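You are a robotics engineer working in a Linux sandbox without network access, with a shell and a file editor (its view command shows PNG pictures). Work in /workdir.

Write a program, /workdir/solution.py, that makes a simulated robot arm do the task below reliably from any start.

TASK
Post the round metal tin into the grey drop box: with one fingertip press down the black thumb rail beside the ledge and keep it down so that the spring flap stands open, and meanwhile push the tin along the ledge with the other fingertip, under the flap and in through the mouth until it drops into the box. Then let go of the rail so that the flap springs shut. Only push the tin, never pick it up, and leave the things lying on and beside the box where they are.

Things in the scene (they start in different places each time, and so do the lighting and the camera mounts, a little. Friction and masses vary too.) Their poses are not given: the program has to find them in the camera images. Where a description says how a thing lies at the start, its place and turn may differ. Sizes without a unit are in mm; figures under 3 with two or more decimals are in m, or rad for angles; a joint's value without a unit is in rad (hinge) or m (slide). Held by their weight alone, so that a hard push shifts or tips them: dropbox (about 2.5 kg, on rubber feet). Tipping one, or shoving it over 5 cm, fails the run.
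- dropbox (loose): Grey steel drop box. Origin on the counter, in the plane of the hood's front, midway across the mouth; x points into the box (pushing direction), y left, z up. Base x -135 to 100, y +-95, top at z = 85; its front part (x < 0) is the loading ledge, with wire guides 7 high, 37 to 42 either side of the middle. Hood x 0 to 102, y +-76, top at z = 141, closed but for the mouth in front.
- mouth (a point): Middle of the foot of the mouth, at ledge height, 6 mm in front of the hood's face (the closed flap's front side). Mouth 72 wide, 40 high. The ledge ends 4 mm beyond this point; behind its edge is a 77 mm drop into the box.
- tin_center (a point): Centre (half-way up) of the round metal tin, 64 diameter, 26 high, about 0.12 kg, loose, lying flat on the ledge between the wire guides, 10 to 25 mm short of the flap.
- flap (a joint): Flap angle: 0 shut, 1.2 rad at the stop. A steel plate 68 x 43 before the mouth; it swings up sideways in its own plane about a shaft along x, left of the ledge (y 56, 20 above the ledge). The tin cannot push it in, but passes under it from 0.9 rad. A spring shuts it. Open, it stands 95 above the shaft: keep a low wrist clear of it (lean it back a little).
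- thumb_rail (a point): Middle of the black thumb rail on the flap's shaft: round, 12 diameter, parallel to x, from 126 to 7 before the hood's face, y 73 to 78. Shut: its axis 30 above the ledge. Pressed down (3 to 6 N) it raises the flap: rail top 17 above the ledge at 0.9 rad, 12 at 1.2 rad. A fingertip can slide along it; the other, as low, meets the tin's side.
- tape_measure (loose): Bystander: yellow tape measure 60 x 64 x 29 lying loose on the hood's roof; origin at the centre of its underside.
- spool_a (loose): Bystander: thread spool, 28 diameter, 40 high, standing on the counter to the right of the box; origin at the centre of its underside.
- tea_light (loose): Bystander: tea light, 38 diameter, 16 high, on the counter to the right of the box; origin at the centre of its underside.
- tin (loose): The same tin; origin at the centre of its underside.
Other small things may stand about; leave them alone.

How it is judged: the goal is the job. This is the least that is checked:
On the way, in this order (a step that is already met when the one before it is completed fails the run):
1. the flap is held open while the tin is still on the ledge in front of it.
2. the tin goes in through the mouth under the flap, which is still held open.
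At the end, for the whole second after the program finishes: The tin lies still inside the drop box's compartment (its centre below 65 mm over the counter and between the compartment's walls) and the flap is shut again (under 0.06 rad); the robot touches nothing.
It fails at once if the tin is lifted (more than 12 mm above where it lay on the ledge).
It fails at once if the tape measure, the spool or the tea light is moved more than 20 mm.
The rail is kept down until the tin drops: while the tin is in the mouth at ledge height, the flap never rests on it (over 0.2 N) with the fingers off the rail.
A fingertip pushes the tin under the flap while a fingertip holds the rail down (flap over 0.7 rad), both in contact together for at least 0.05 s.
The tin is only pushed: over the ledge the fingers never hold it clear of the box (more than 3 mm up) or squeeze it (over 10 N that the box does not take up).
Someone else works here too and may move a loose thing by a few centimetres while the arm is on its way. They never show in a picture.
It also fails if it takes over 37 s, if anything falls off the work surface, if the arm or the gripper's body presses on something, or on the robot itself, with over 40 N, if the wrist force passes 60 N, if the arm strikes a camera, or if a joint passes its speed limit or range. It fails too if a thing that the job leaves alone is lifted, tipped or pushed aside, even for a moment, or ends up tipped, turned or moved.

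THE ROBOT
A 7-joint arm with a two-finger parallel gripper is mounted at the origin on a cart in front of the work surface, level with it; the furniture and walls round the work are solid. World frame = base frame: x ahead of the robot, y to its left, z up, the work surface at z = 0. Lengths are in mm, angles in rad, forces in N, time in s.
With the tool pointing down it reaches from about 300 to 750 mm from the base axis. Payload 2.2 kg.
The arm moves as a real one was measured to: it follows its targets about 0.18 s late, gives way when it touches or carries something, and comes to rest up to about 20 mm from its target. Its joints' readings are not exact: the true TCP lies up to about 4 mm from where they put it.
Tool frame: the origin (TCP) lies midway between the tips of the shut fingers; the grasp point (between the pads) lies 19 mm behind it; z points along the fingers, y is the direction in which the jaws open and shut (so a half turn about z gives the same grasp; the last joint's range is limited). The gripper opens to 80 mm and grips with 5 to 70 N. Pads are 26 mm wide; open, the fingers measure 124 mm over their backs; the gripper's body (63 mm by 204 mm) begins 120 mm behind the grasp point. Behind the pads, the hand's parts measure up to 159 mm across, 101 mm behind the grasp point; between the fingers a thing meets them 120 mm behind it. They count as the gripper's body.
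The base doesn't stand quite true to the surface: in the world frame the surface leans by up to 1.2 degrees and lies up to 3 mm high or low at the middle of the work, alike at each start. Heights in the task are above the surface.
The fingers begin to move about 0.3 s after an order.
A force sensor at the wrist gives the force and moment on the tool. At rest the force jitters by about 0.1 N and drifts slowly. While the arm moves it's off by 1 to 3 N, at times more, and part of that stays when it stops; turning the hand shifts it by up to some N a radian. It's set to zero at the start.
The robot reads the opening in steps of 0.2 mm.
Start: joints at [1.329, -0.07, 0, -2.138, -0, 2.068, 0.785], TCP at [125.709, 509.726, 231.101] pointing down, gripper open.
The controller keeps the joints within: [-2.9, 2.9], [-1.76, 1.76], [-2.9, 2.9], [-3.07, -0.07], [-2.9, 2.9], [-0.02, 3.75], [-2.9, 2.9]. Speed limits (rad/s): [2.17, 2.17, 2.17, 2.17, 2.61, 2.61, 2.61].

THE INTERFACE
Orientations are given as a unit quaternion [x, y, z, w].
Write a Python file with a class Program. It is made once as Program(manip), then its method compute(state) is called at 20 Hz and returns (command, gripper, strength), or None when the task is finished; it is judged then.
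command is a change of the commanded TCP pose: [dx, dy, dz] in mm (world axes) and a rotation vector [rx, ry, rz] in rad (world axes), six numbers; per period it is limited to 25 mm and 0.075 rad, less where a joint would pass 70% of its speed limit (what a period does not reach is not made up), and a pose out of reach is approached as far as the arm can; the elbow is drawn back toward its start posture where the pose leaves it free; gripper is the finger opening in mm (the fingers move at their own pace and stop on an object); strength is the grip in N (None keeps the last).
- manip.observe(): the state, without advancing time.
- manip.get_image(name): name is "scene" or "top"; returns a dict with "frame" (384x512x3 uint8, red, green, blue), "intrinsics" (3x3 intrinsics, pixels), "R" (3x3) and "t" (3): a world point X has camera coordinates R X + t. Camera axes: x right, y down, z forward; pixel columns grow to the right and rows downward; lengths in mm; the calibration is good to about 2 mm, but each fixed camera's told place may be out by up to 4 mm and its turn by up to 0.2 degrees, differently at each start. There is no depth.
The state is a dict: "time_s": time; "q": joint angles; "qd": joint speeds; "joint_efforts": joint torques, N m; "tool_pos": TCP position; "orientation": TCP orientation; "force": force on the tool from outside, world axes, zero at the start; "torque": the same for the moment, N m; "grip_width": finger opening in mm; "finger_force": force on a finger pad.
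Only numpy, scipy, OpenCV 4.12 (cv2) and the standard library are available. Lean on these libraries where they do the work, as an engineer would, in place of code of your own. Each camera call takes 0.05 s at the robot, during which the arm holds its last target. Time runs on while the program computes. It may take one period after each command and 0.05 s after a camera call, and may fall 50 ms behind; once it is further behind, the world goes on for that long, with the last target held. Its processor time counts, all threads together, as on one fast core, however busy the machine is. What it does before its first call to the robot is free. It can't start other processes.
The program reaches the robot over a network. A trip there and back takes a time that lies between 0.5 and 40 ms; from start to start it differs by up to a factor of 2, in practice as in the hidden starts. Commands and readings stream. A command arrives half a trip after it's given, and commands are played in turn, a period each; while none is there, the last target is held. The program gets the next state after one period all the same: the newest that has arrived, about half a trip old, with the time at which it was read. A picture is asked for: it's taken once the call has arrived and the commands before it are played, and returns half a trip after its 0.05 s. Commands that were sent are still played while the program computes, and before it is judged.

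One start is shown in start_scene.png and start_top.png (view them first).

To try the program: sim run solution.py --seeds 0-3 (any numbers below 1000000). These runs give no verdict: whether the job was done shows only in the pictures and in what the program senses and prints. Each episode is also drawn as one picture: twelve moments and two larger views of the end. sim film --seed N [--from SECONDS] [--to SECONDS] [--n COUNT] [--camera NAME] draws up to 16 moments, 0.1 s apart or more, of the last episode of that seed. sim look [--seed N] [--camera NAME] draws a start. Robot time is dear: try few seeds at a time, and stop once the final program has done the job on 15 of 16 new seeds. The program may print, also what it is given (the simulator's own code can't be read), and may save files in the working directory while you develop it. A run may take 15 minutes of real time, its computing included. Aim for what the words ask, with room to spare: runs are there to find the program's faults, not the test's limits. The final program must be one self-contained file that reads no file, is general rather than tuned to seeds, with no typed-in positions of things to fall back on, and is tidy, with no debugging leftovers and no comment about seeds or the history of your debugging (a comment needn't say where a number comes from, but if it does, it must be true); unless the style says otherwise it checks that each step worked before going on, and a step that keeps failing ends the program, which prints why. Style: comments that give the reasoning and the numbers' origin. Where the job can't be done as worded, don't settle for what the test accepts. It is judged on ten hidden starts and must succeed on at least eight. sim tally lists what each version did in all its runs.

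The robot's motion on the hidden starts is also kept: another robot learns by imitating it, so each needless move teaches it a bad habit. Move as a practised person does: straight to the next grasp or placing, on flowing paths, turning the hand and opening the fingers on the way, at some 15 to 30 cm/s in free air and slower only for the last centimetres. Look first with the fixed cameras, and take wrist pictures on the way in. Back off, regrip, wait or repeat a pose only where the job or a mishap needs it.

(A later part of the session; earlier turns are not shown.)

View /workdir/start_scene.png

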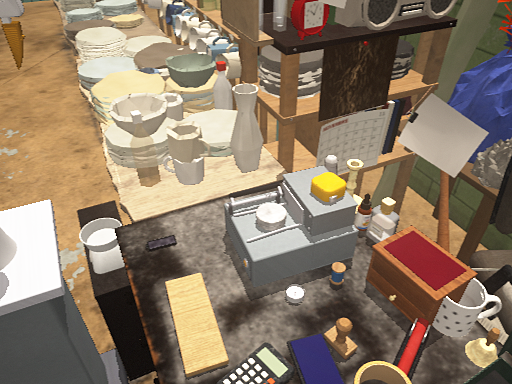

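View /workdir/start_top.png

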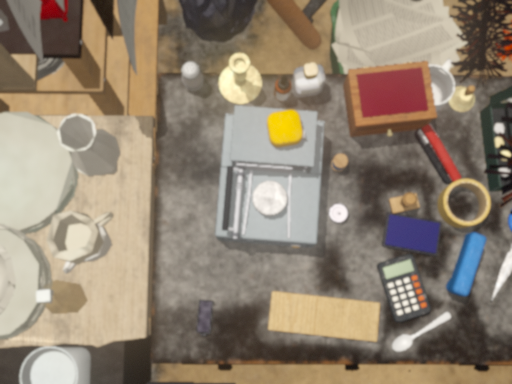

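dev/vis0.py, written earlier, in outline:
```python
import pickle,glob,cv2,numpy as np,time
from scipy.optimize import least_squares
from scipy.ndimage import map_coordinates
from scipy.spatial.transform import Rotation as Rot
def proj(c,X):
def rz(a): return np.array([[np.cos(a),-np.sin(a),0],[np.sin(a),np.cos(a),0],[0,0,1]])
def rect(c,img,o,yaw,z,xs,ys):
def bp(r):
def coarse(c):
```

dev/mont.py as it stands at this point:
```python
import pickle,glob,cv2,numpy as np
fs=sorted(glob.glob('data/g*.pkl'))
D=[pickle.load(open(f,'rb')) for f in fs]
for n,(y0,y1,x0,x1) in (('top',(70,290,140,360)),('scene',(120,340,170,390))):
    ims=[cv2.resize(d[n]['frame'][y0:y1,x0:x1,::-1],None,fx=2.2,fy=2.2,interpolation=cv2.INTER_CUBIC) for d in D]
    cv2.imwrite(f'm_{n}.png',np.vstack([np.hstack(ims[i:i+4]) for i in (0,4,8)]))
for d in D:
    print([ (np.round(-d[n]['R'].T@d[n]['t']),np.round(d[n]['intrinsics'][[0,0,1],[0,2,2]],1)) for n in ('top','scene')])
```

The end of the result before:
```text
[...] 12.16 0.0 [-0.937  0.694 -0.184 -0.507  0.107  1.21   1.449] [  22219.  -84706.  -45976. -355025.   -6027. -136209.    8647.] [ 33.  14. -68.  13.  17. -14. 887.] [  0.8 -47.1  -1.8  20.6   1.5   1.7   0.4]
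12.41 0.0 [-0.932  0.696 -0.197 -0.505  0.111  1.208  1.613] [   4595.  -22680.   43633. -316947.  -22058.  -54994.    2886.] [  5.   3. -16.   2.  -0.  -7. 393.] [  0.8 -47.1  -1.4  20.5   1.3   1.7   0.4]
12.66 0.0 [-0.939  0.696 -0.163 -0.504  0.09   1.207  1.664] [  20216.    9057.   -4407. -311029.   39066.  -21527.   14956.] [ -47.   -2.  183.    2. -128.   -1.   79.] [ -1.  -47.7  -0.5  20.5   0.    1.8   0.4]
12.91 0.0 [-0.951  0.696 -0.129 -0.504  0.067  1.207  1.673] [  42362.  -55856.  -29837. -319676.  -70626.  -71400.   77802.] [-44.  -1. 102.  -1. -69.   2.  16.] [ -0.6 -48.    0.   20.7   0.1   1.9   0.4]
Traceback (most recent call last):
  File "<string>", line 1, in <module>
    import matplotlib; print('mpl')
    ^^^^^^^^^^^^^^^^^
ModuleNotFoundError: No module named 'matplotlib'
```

```bash
cd /workdir; cat > dev/fing.py <<'E'
import sys; sys.path.insert(0,'dev')
from vis0 import *
log,ims=pickle.load(open('data/ex1.pkl','rb'))
np.set_printoptions(precision=2,suppress=True,linewidth=200)
# finger outline from the close view: back-project the flank silhouette on the plane tool x=+13
d=ims[4];c=d['scene'];st=d['state'];R=Rot.from_quat(st['orientation'])
ys=np.arange(-90,90,.15);zs=np.arange(-130,15,.15)
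Z,Y=np.meshgrid(zs,ys,indexing='ij')
P=R.apply(np.stack([np.full(Y.size,13.),Y.ravel(),Z.ravel()],-1))+st['tool_pos']
u=proj(c,P).reshape(*Y.shape,2).astype(np.float32)
im=cv2.remap(c['frame'][...,::-1],u[...,0],u[...,1],cv2.INTER_CUBIC)
for v in range(-80,90,10): cv2.line(im,(int((v+90)/.15),0),(int((v+90)/.15),2000),(255,0,0),1)
for v in range(-120,15,10): cv2.line(im,(0,int((v+130)/.15)),(2000,int((v+130)/.15)),(255,0,0),1)
cv2.imwrite('z.png',im)
o=[]
for n in('top','scene'):
    d=ims[2];c=d[n];st=d['state'];u=proj(c,st['tool_pos']).astype(int)
    f=c['frame'][u[1]-40:u[1]+40,u[0]-40:u[0]+40].astype(float)
    a=(f[...,0]-f[...,2])/(f[...,0]+20)
    o.append(cv2.resize((a*255).clip(0,255).astype(np.uint8),None,fx=10,fy=10,interpolation=cv2.INTER_NEAREST))
cv2.imwrite('z2.png',np.hstack(o))
E
python3 dev/fing.py
```

View /workdir/z.png

View /workdir/z2.png

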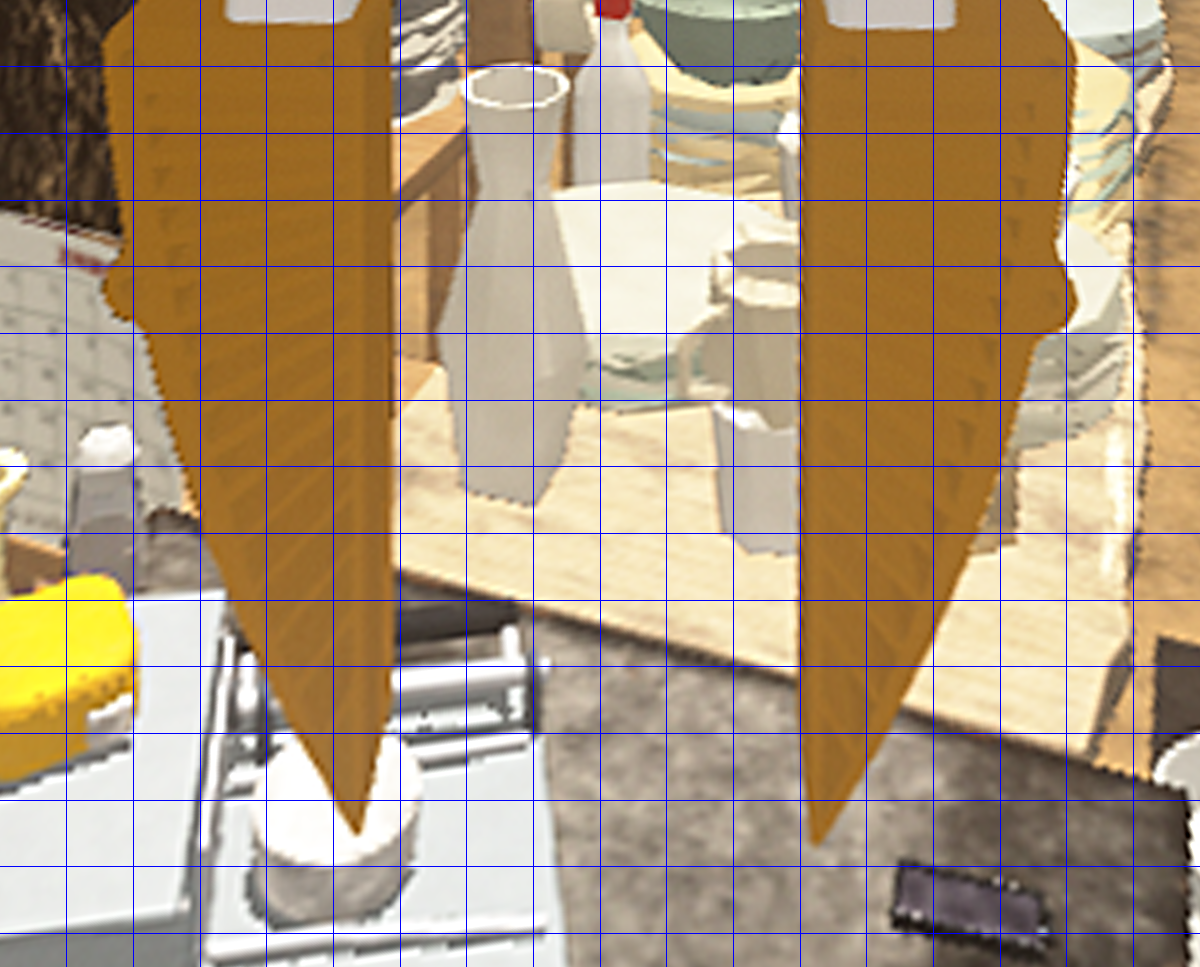

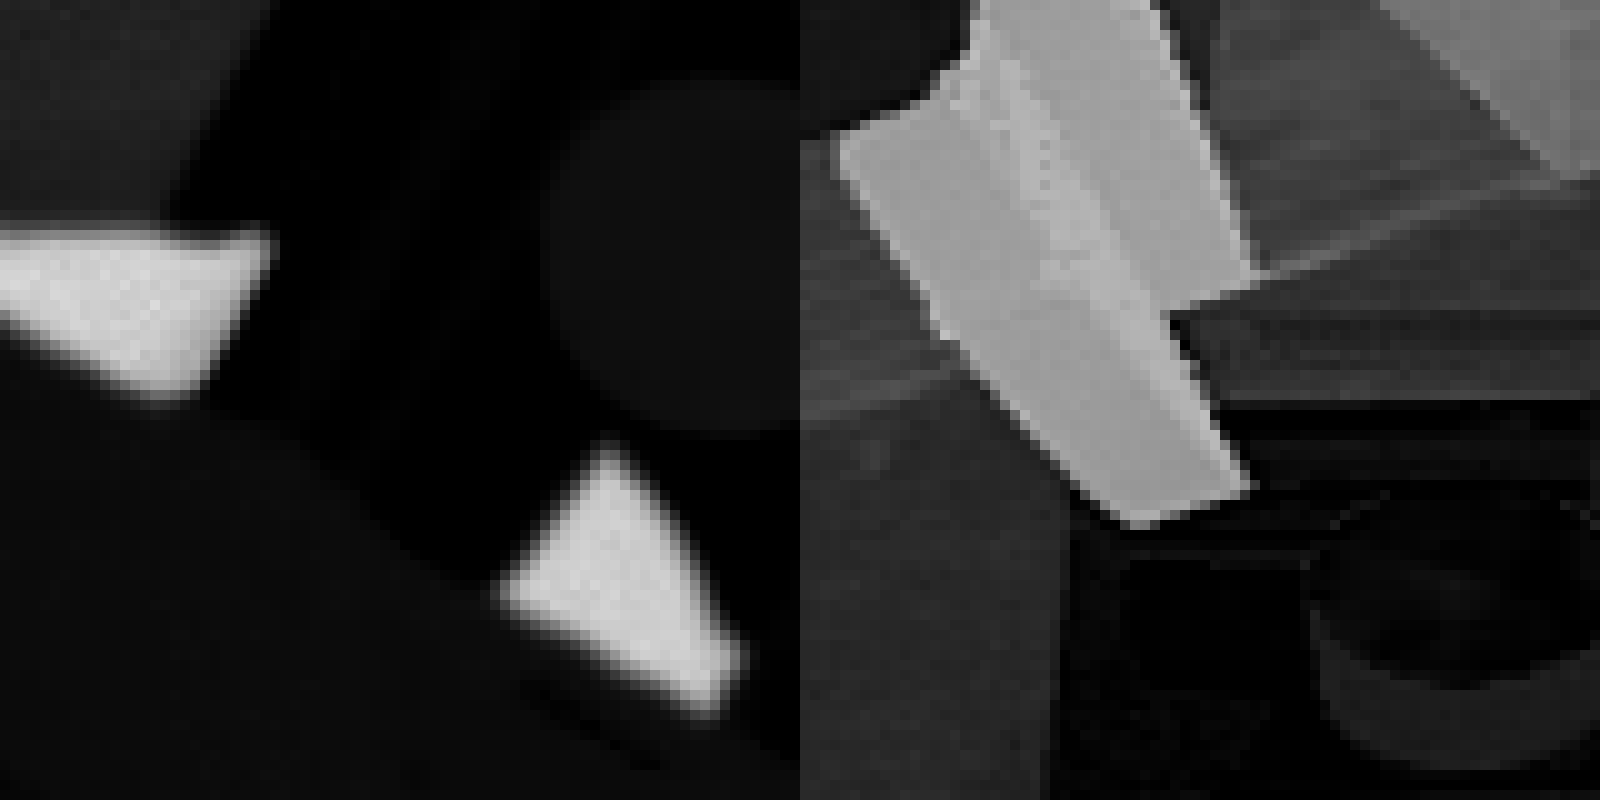

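```bash
cd /workdir; cat > dev/core.py <<'E'
from collections import namedtuple

import cv2
import numpy as np
from scipy.optimize import least_squares
from scipy.spatial.transform import Rotation, Slerp

cv2.setNumThreads(1)

DT = 0.05

# The box, in its own frame (mm), from the task's description.
LEDGE_Z = 85.0
ROOF_Z = 141.0
TIN_RADIUS = 32.0
TIN_TOP_Z = LEDGE_Z + 26.0
RAIL_RADIUS = 6.0
RAIL_X = (-126.0, -7.0)
# The rail's stated heights fit an arm of 22 about the shaft. That puts its axis at
# y = 75.6 when shut, 78 on the way down and 72.5 at the stop.
RAIL_SHUT = np.array([0.0, 75.6, LEDGE_Z + 30.0])
RAIL_TOP_SHUT = LEDGE_Z + 36.0
RAIL_TOP_PASS = LEDGE_Z + 17.0      # the tin passes under the flap from here on
RAIL_TOP_STOP = LEDGE_Z + 12.0

# Edges of the box that each camera sees: two ends and a step toward the brighter side
# (faces that look up are better lit than the box's walls and lighter than the counter).
LEDGE_FRONT = ((-135, -90, LEDGE_Z), (-135, 35, LEDGE_Z), (1, 0, 0))
LEDGE_RIGHT = ((-130, -95, LEDGE_Z), (-5, -95, LEDGE_Z), (0, 1, 0))
BASE_LEFT = ((-130, 95, LEDGE_Z), (95, 95, LEDGE_Z), (0, -1, 0))
ROOF_FRONT = ((0, -70, ROOF_Z), (0, 70, ROOF_Z), (1, 0, 0))
ROOF_BACK = ((102, -70, ROOF_Z), (102, 70, ROOF_Z), (-1, 0, 0))
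ROOF_RIGHT = ((5, -76, ROOF_Z), (97, -76, ROOF_Z), (0, 1, 0))
BOX_EDGES = {"top": (LEDGE_FRONT, LEDGE_RIGHT, BASE_LEFT, ROOF_FRONT, ROOF_BACK),
             "scene": (LEDGE_FRONT, LEDGE_RIGHT, ROOF_FRONT, ROOF_RIGHT)}

# A finger is a wedge that ends in a chisel edge as wide as the pad. Its thickness at
# several distances from that edge was measured in a close picture from the scene camera.
PAD_HALF_WIDTH = 13.0
FINGER_PROFILE = ((0.0, 1.0), (16.0, 10.5), (36.0, 20.8), (56.0, 28.3))

Pose = namedtuple("Pose", "pos rot")


class Failure(Exception):
    """A step did not work; the message says why."""


def place(pose, points):
    return pose.rot.apply(points) + pose.pos


def turn(yaw):
    return Rotation.from_rotvec([0.0, 0.0, yaw])


def sample(image, pixels):
    pixels = pixels.astype(np.float32)
    return cv2.remap(image, pixels[..., 0], pixels[..., 1], cv2.INTER_LINEAR,
                     borderMode=cv2.BORDER_REPLICATE)


def grid(first, second):
    return np.stack(np.meshgrid(first, second, indexing="ij"), axis=-1)


class View:
    """One picture, its calibration, and the hand as it stood when it was taken."""

    def __init__(self, name, shot, state):
        self.name = name
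        self.rgb = shot["frame"].astype(np.float32)
        self.grey = cv2.cvtColor(self.rgb, cv2.COLOR_RGB2GRAY)
        rot, trans = np.asarray(shot["R"]), np.asarray(shot["t"])
        self.matrix = np.asarray(shot["intrinsics"]) @ np.c_[rot, trans]
        self.eye = -rot.T @ trans
        self.hand = hand_pose(state)
        self.opening = state["grip_width"]
        self.shift = np.zeros(2)    # correction to the told calibration, in pixels

    def project(self, points):
        image = points @ self.matrix[:, :3].T + self.matrix[:, 3]
        return image[..., :2] / image[..., 2:] + self.shift

    def flatten(self, image, frame, xy, z):
        """The picture as it lies on the plane at height z of a frame, at the points xy."""
        points = np.c_[xy.reshape(-1, 2), np.full(xy.size // 2, z)]
        return sample(image, self.project(place(frame, points)).reshape(xy.shape))


def hand_pose(state):
    return Pose(np.array(state["tool_pos"], float), Rotation.from_quat(state["orientation"]))


def step_response(image, pixels, normals):
    """How much the image rises across edges at `pixels` (edge, trial, 2), along their normals."""
    across = 0.8 * normals[:, None]
    return sample(image, pixels + across) - sample(image, pixels - across)


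def best_shift(image, pixels, normals, reach, full_step):
    """The shift of an outline that lays it on the image's edges, and the share that then fits."""
    shift = np.zeros(2)
    for span, pitch in ((reach, 1.0), (1.0, 0.125)):
        steps = np.arange(-span, span + pitch / 2, pitch)
        trials = shift + grid(steps, steps).reshape(-1, 2)
        rise = step_response(image, pixels[:, None] + trials, normals)
        score = np.tanh(np.maximum(rise, 0) / full_step).mean(axis=0)
        shift = trials[score.argmax()]
    return shift, score.max()


def band_pass(image):
    """Local contrast, saturated, so that neither the lighting nor bright clutter counts."""
    return np.tanh((cv2.GaussianBlur(image, (0, 0), 0.7) - cv2.GaussianBlur(image, (0, 0), 3)) / 12)


def search_box(top, centre, reach, yaws):
    """Rough pose of the box: match a sketch of it from above at every place and yaw."""
    cell, half, middle = 4.0, 40, np.array([-20.0, 0.0, 0.0])
    span = np.arange(-half - reach // cell, half + reach // cell + 1) * cell
    plan = band_pass(top.flatten(top.rgb.max(axis=2), Pose(centre, turn(0)), grid(span, span),
                                 LEDGE_Z + 20))
    side = np.arange(-half, half + 1) * cell
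    u, v = np.meshgrid(side, side, indexing="ij")
    found = []
    for yaw in yaws:
        x = u * np.cos(yaw) + v * np.sin(yaw) + middle[0]
        y = v * np.cos(yaw) - u * np.sin(yaw)
        sketch = np.full(x.shape, 120, np.float32)                          # counter
        sketch[(x > -133) & (x < 100) & (abs(y) < 93)] = 175                # box
        sketch[(x > -7) & (x < 1) & (abs(y) < 70)] = 130                    # hood's face
        sketch[np.hypot(x + 55, y) < TIN_RADIUS] = 235                      # tin
        sketch[(abs(y - RAIL_SHUT[1]) < RAIL_RADIUS) & (x > RAIL_X[0]) & (x < RAIL_X[1])] = 60
        match = cv2.matchTemplate(plan, band_pass(sketch), cv2.TM_CCORR_NORMED)
        _, score, _, (col, row) = cv2.minMaxLoc(match)
        found.append((score, yaw, span[row + half], span[col + half]))
    _, yaw, dx, dy = max(found)
    return Pose(centre + [dx, dy, 0] - turn(yaw).apply(middle), turn(yaw))


def rail_edges(view, box):
    """The two sides of the shut rail as this camera sees them; the rail is the darker."""
    sight = box.rot.inv().apply(view.eye - box.pos) - RAIL_SHUT
    out = np.cross(sight, [1, 0, 0])
    out /= np.linalg.norm(out)
    return tuple((RAIL_SHUT + RAIL_RADIUS * side + [RAIL_X[0] + 6, 0, 0],
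                  RAIL_SHUT + RAIL_RADIUS * side + [RAIL_X[1] - 10, 0, 0], side)
                 for side in (out, -out))


def outline(view, box, edges):
    """Points every 5 mm along edges: in the box frame, in pixels, and their normals in pixels."""
    parts = []
    for start, end, bright in edges:
        points = np.linspace(start, end, int(np.linalg.norm(np.subtract(end, start)) / 5))
        pixels = view.project(place(box, points))
        along = pixels[-1] - pixels[0]
        normal = np.array([-along[1], along[0]]) / np.linalg.norm(along)
        normal *= np.sign((view.project(place(box, points[0] + bright)) - pixels[0]) @ normal)
        parts.append((points, pixels, np.tile(normal, (len(points), 1))))
    return [np.concatenate(part) for part in zip(*parts)]


def fit_box(views, rough, shift_errors):
    """Fit the box's pose to its edges in all views.

    Each camera may keep a shift of about `shift_errors` pixels. Returns the pose and the least
    share, over the views, of outline points that lie on an edge.
    """
    def pose_of(p):
        return Pose(rough.pos + p[:3], Rotation.from_rotvec(p[3:6] / 100) * rough.rot)

    edges = [BOX_EDGES[view.name] + rail_edges(view, rough) for view in views]
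    params = np.zeros(6 + 2 * len(views))
    for i, view in enumerate(views):
        _, pixels, normals = outline(view, rough, edges[i])
        params[6 + 2 * i:8 + 2 * i], _ = best_shift(view.grey, pixels, normals, 10, 20.0)

    def misses(p):
        return [((view.project(place(pose_of(p), points)) + p[6 + 2 * i:8 + 2 * i]) * normals)
                .sum(axis=1) - seen for i, (view, points, normals, seen, _) in enumerate(matches)]

    def residuals(p):
        # The edge terms are softened by hand, as the priors must stay quadratic. The counter
        # leans by at most 0.021 rad, hence the prior on the tilt (in hundredths of a rad).
        miss = np.concatenate(misses(p)) / 0.5
        return np.r_[np.sign(miss) * np.sqrt(np.log1p(miss ** 2)), p[3:5] / 0.7,
                     p[6:] / np.repeat(shift_errors, 2)]

    for reach in (3.0, 2.0):
        matches = []
        for i, view in enumerate(views):
            points, pixels, normals = outline(view, pose_of(params), edges[i])
            offsets = np.arange(-reach, reach + 0.01, 0.125)
            pixels = pixels + params[6 + 2 * i:8 + 2 * i]
            rise = step_response(cv2.GaussianBlur(view.grey, (0, 0), 0.6),
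                                 pixels[:, None] + offsets[:, None] * normals[:, None], normals)
            offset = offsets[rise.argmax(axis=1)]
            good = (rise.max(axis=1) > 6) & (abs(offset) < reach)
            seen = (pixels * normals).sum(axis=1) + offset
            matches.append((view, points[good], normals[good], seen[good], len(points)))
        params = least_squares(residuals, params, ftol=1e-3, max_nfev=12).x
    share = min(np.sum(abs(miss) < 1) / match[4] for miss, match in zip(misses(params), matches))
    for i, view in enumerate(views):
        view.shift = view.shift + params[6 + 2 * i:8 + 2 * i]
    return pose_of(params), share


def fingertip_shift(view):
    """Where the orange fingertips appear, in pixels from where the joint readings put them."""
    orange = (view.rgb[..., 0] - view.rgb[..., 2]) / (view.rgb[..., 0] + 40)
    pixels, normals = [], []
    for side in (-1, 1):
        corners = np.array([(x, side * (view.opening / 2 + y), -back)
                            for back, thickness in FINGER_PROFILE for y in (0, thickness)
                            for x in (-PAD_HALF_WIDTH, PAD_HALF_WIDTH)])
        image = view.project(place(view.hand, corners))
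        hull = cv2.convexHull(image.astype(np.float32), returnPoints=False).ravel()
        for a, b in zip(hull, np.roll(hull, 1)):
            if max(corners[[a, b], 2]) == -FINGER_PROFILE[-1][0]:
                continue    # this side of the hull is only where the profile was cut off
            along = image[b] - image[a]
            length = np.linalg.norm(along)
            normal = np.array([-along[1], along[0]]) / length
            normal *= np.sign((image.mean(axis=0) - image[a]) @ normal)
            for distance in np.arange(0.5, length, 1.0):
                pixels.append(image[a] + along * distance / length)
                normals.append(normal)
    return best_shift(orange, np.array(pixels), np.array(normals), 9, 0.5)


def find_tin(top, box):
    """The tin's centre (x, y) on the ledge, and the share of its rim that shows an edge."""
    angles = np.linspace(0, 2 * np.pi, 48, endpoint=False)
    rim = np.c_[np.cos(angles), np.sin(angles)]
    xs, ys = np.arange(-150.0, 10.0), np.arange(-50.0, 51.0)
    plan = top.flatten(top.grey, box, grid(xs, ys), TIN_TOP_Z)
    centres = grid(np.arange(-110.0, -33.0), np.arange(-10.0, 11.0)).reshape(-1, 2)
    inner, outer = (sample(plan, (centres + radius * rim[:, None] - [xs[0], ys[0]])[..., ::-1])
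                    for radius in (TIN_RADIUS - 2.5, TIN_RADIUS + 2.0))
    score = np.tanh((inner - outer) / 25).mean(axis=0)
    return centres[score.argmax()], score.max()
E
cat > dev/t1.py <<'E'
import sys; sys.path.insert(0,'dev')
from core import *
import pickle,glob,time
np.set_printoptions(precision=2,suppress=True,linewidth=200)
def go(d,hand=False):
    t=time.process_time()
    V=[View(n,d[n],d['state']) for n in('top','scene')]
    fs=[]
    if hand:
        for v in V: v.shift,s=fingertip_shift(v);fs+=[v.shift,round(float(s),2)]
    t0=time.process_time()
    r=search_box(V[0],np.array([550.,-200,0]),250,np.radians(np.arange(-88,90,4)))
    t1=time.process_time()
    b,sh=fit_box(V,r,[.15,.15] if hand else [2,1.5])
    t2=time.process_time()
    c,s=find_tin(V[0],b)
    print(b.pos,b.rot.as_euler('ZYX',degrees=True),round(sh,2),V[0].shift,V[1].shift,'tin',c,round(float(s),2),fs,np.array([t0-t,t1-t0,t2-t1,time.process_time()-t2])*1000)
if __name__=='__main__':
    for f in sorted(glob.glob('data/g*.pkl')): go(pickle.load(open(f,'rb')))
    log,ims=pickle.load(open('data/ex1.pkl','rb'))
    go(ims[0]);go(ims[1],1);go(ims[2],1)
E
python3 dev/t1.py
```

```text
[ 637.98 -270.87   -2.94] [-26.38  -0.91   0.09] 0.93 [ 2.78 -1.15] [-1.13  0.24] tin [-54.   1.] 0.89 [] [ 4.52 61.59 40.43  8.09]
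[ 610.86 -270.15   -6.28] [-13.67  -0.87  -0.27] 0.93 [2.46 0.67] [-1.25 -1.59] tin [-62.   0.] 0.8 [] [ 3.93 55.51 39.13  7.37]
[ 628.75 -165.14   -8.87] [-4.43 -0.47 -0.13] 0.95 [-2.12  2.27] [-0.29 -2.04] tin [-58.  -1.] 0.93 [] [ 2.06 55.45 39.16  7.45]
[ 635.36 -303.09   -1.45] [-28.3   -0.83   0.19] 0.95 [ 0.79 -1.59] [-0.07 -1.52] tin [-51.   2.] 0.83 [] [ 1.17 55.45 38.3   7.99]
[ 636.82 -244.09   -9.44] [-21.6   -1.04  -0.27] 0.97 [0.64 1.55] [-0.69 -2.88] tin [-62.  -1.] 0.9 [] [ 3.3  56.23 41.95  7.39]
[ 649.2  -222.96   -7.8 ] [-26.81  -1.12  -0.24] 0.97 [0.05 1.1 ] [-0.68 -2.79] tin [-54.   0.] 0.75 [] [ 1.22 53.28 37.1   6.75]
[ 613.45 -237.6    -5.9 ] [-19.13  -0.92  -0.2 ] 0.96 [1.49 0.34] [-0.66 -2.58] tin [-49.   1.] 0.81 [] [ 1.19 51.54 36.21  6.61]
[ 614.9  -225.21   -8.61] [-23.08  -0.89  -0.03] 0.99 [ 1.06 -1.03] [-0.46 -1.98] tin [-58.   2.] 0.85 [] [ 2.88 57.06 35.2   6.04]
[ 637.8  -161.43   -7.06] [-8.51 -0.7  -0.35] 1.0 [1.21 2.08] [-0.65 -1.69] tin [-50.  -1.] 0.88 [] [ 3.35 66.27 39.04  6.57]
[ 619.22 -225.19   -5.84] [-8.76 -0.67 -0.05] 0.97 [ 0.19 -2.12] [-2.42 -2.61] tin [-53.   3.] 0.86 [] [ 1.07 55.87 37.73  8.54]
[ 611.25 -318.94   -3.88] [-24.91  -0.81  -0.16] 0.93 [ 0.02 -0.09] [-0.01 -3.14] tin [-56.  -2.] 0.9 [] [ 0.98 51.14 33.92  7.14]
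[ 600.76 -223.51   -8.02] [-28.02  -0.61  -0.58] 0.98 [3.46 1.11] [ 0.87 -0.85] tin [-60.   3.] 0.91 [] [ 1.45 58.11 33.06  5.06]
[ 635.24 -302.93   -1.37] [-28.3   -0.83   0.21] 0.95 [ 0.89 -1.66] [ 0.03 -1.48] tin [-51.   2.] 0.83 [] [ 2.18 39.12 27.42  5.45]
[ 615.04 -312.     11.94] [-28.58  -0.3   -1.05] 0.53 [-3.9  -9.95] [-1.14 -1.26] tin [-50.   3.] 0.8 [array([ -4., -10.]), 0.04, array([-1.12, -1.12]), 0.48] [12.5  57.4  44.08  6.71]
[ 637.09 -304.32    1.18] [-28.44  -0.83   0.19] 0.84 [-0.03 -0.24] [-1.16 -0.59] tin [-51.   2.] 0.83 [array([-0.12,  0.  ]), 0.54, array([-0.88, -0.62]), 0.51] [15.08 58.12 33.65  6.53]
```

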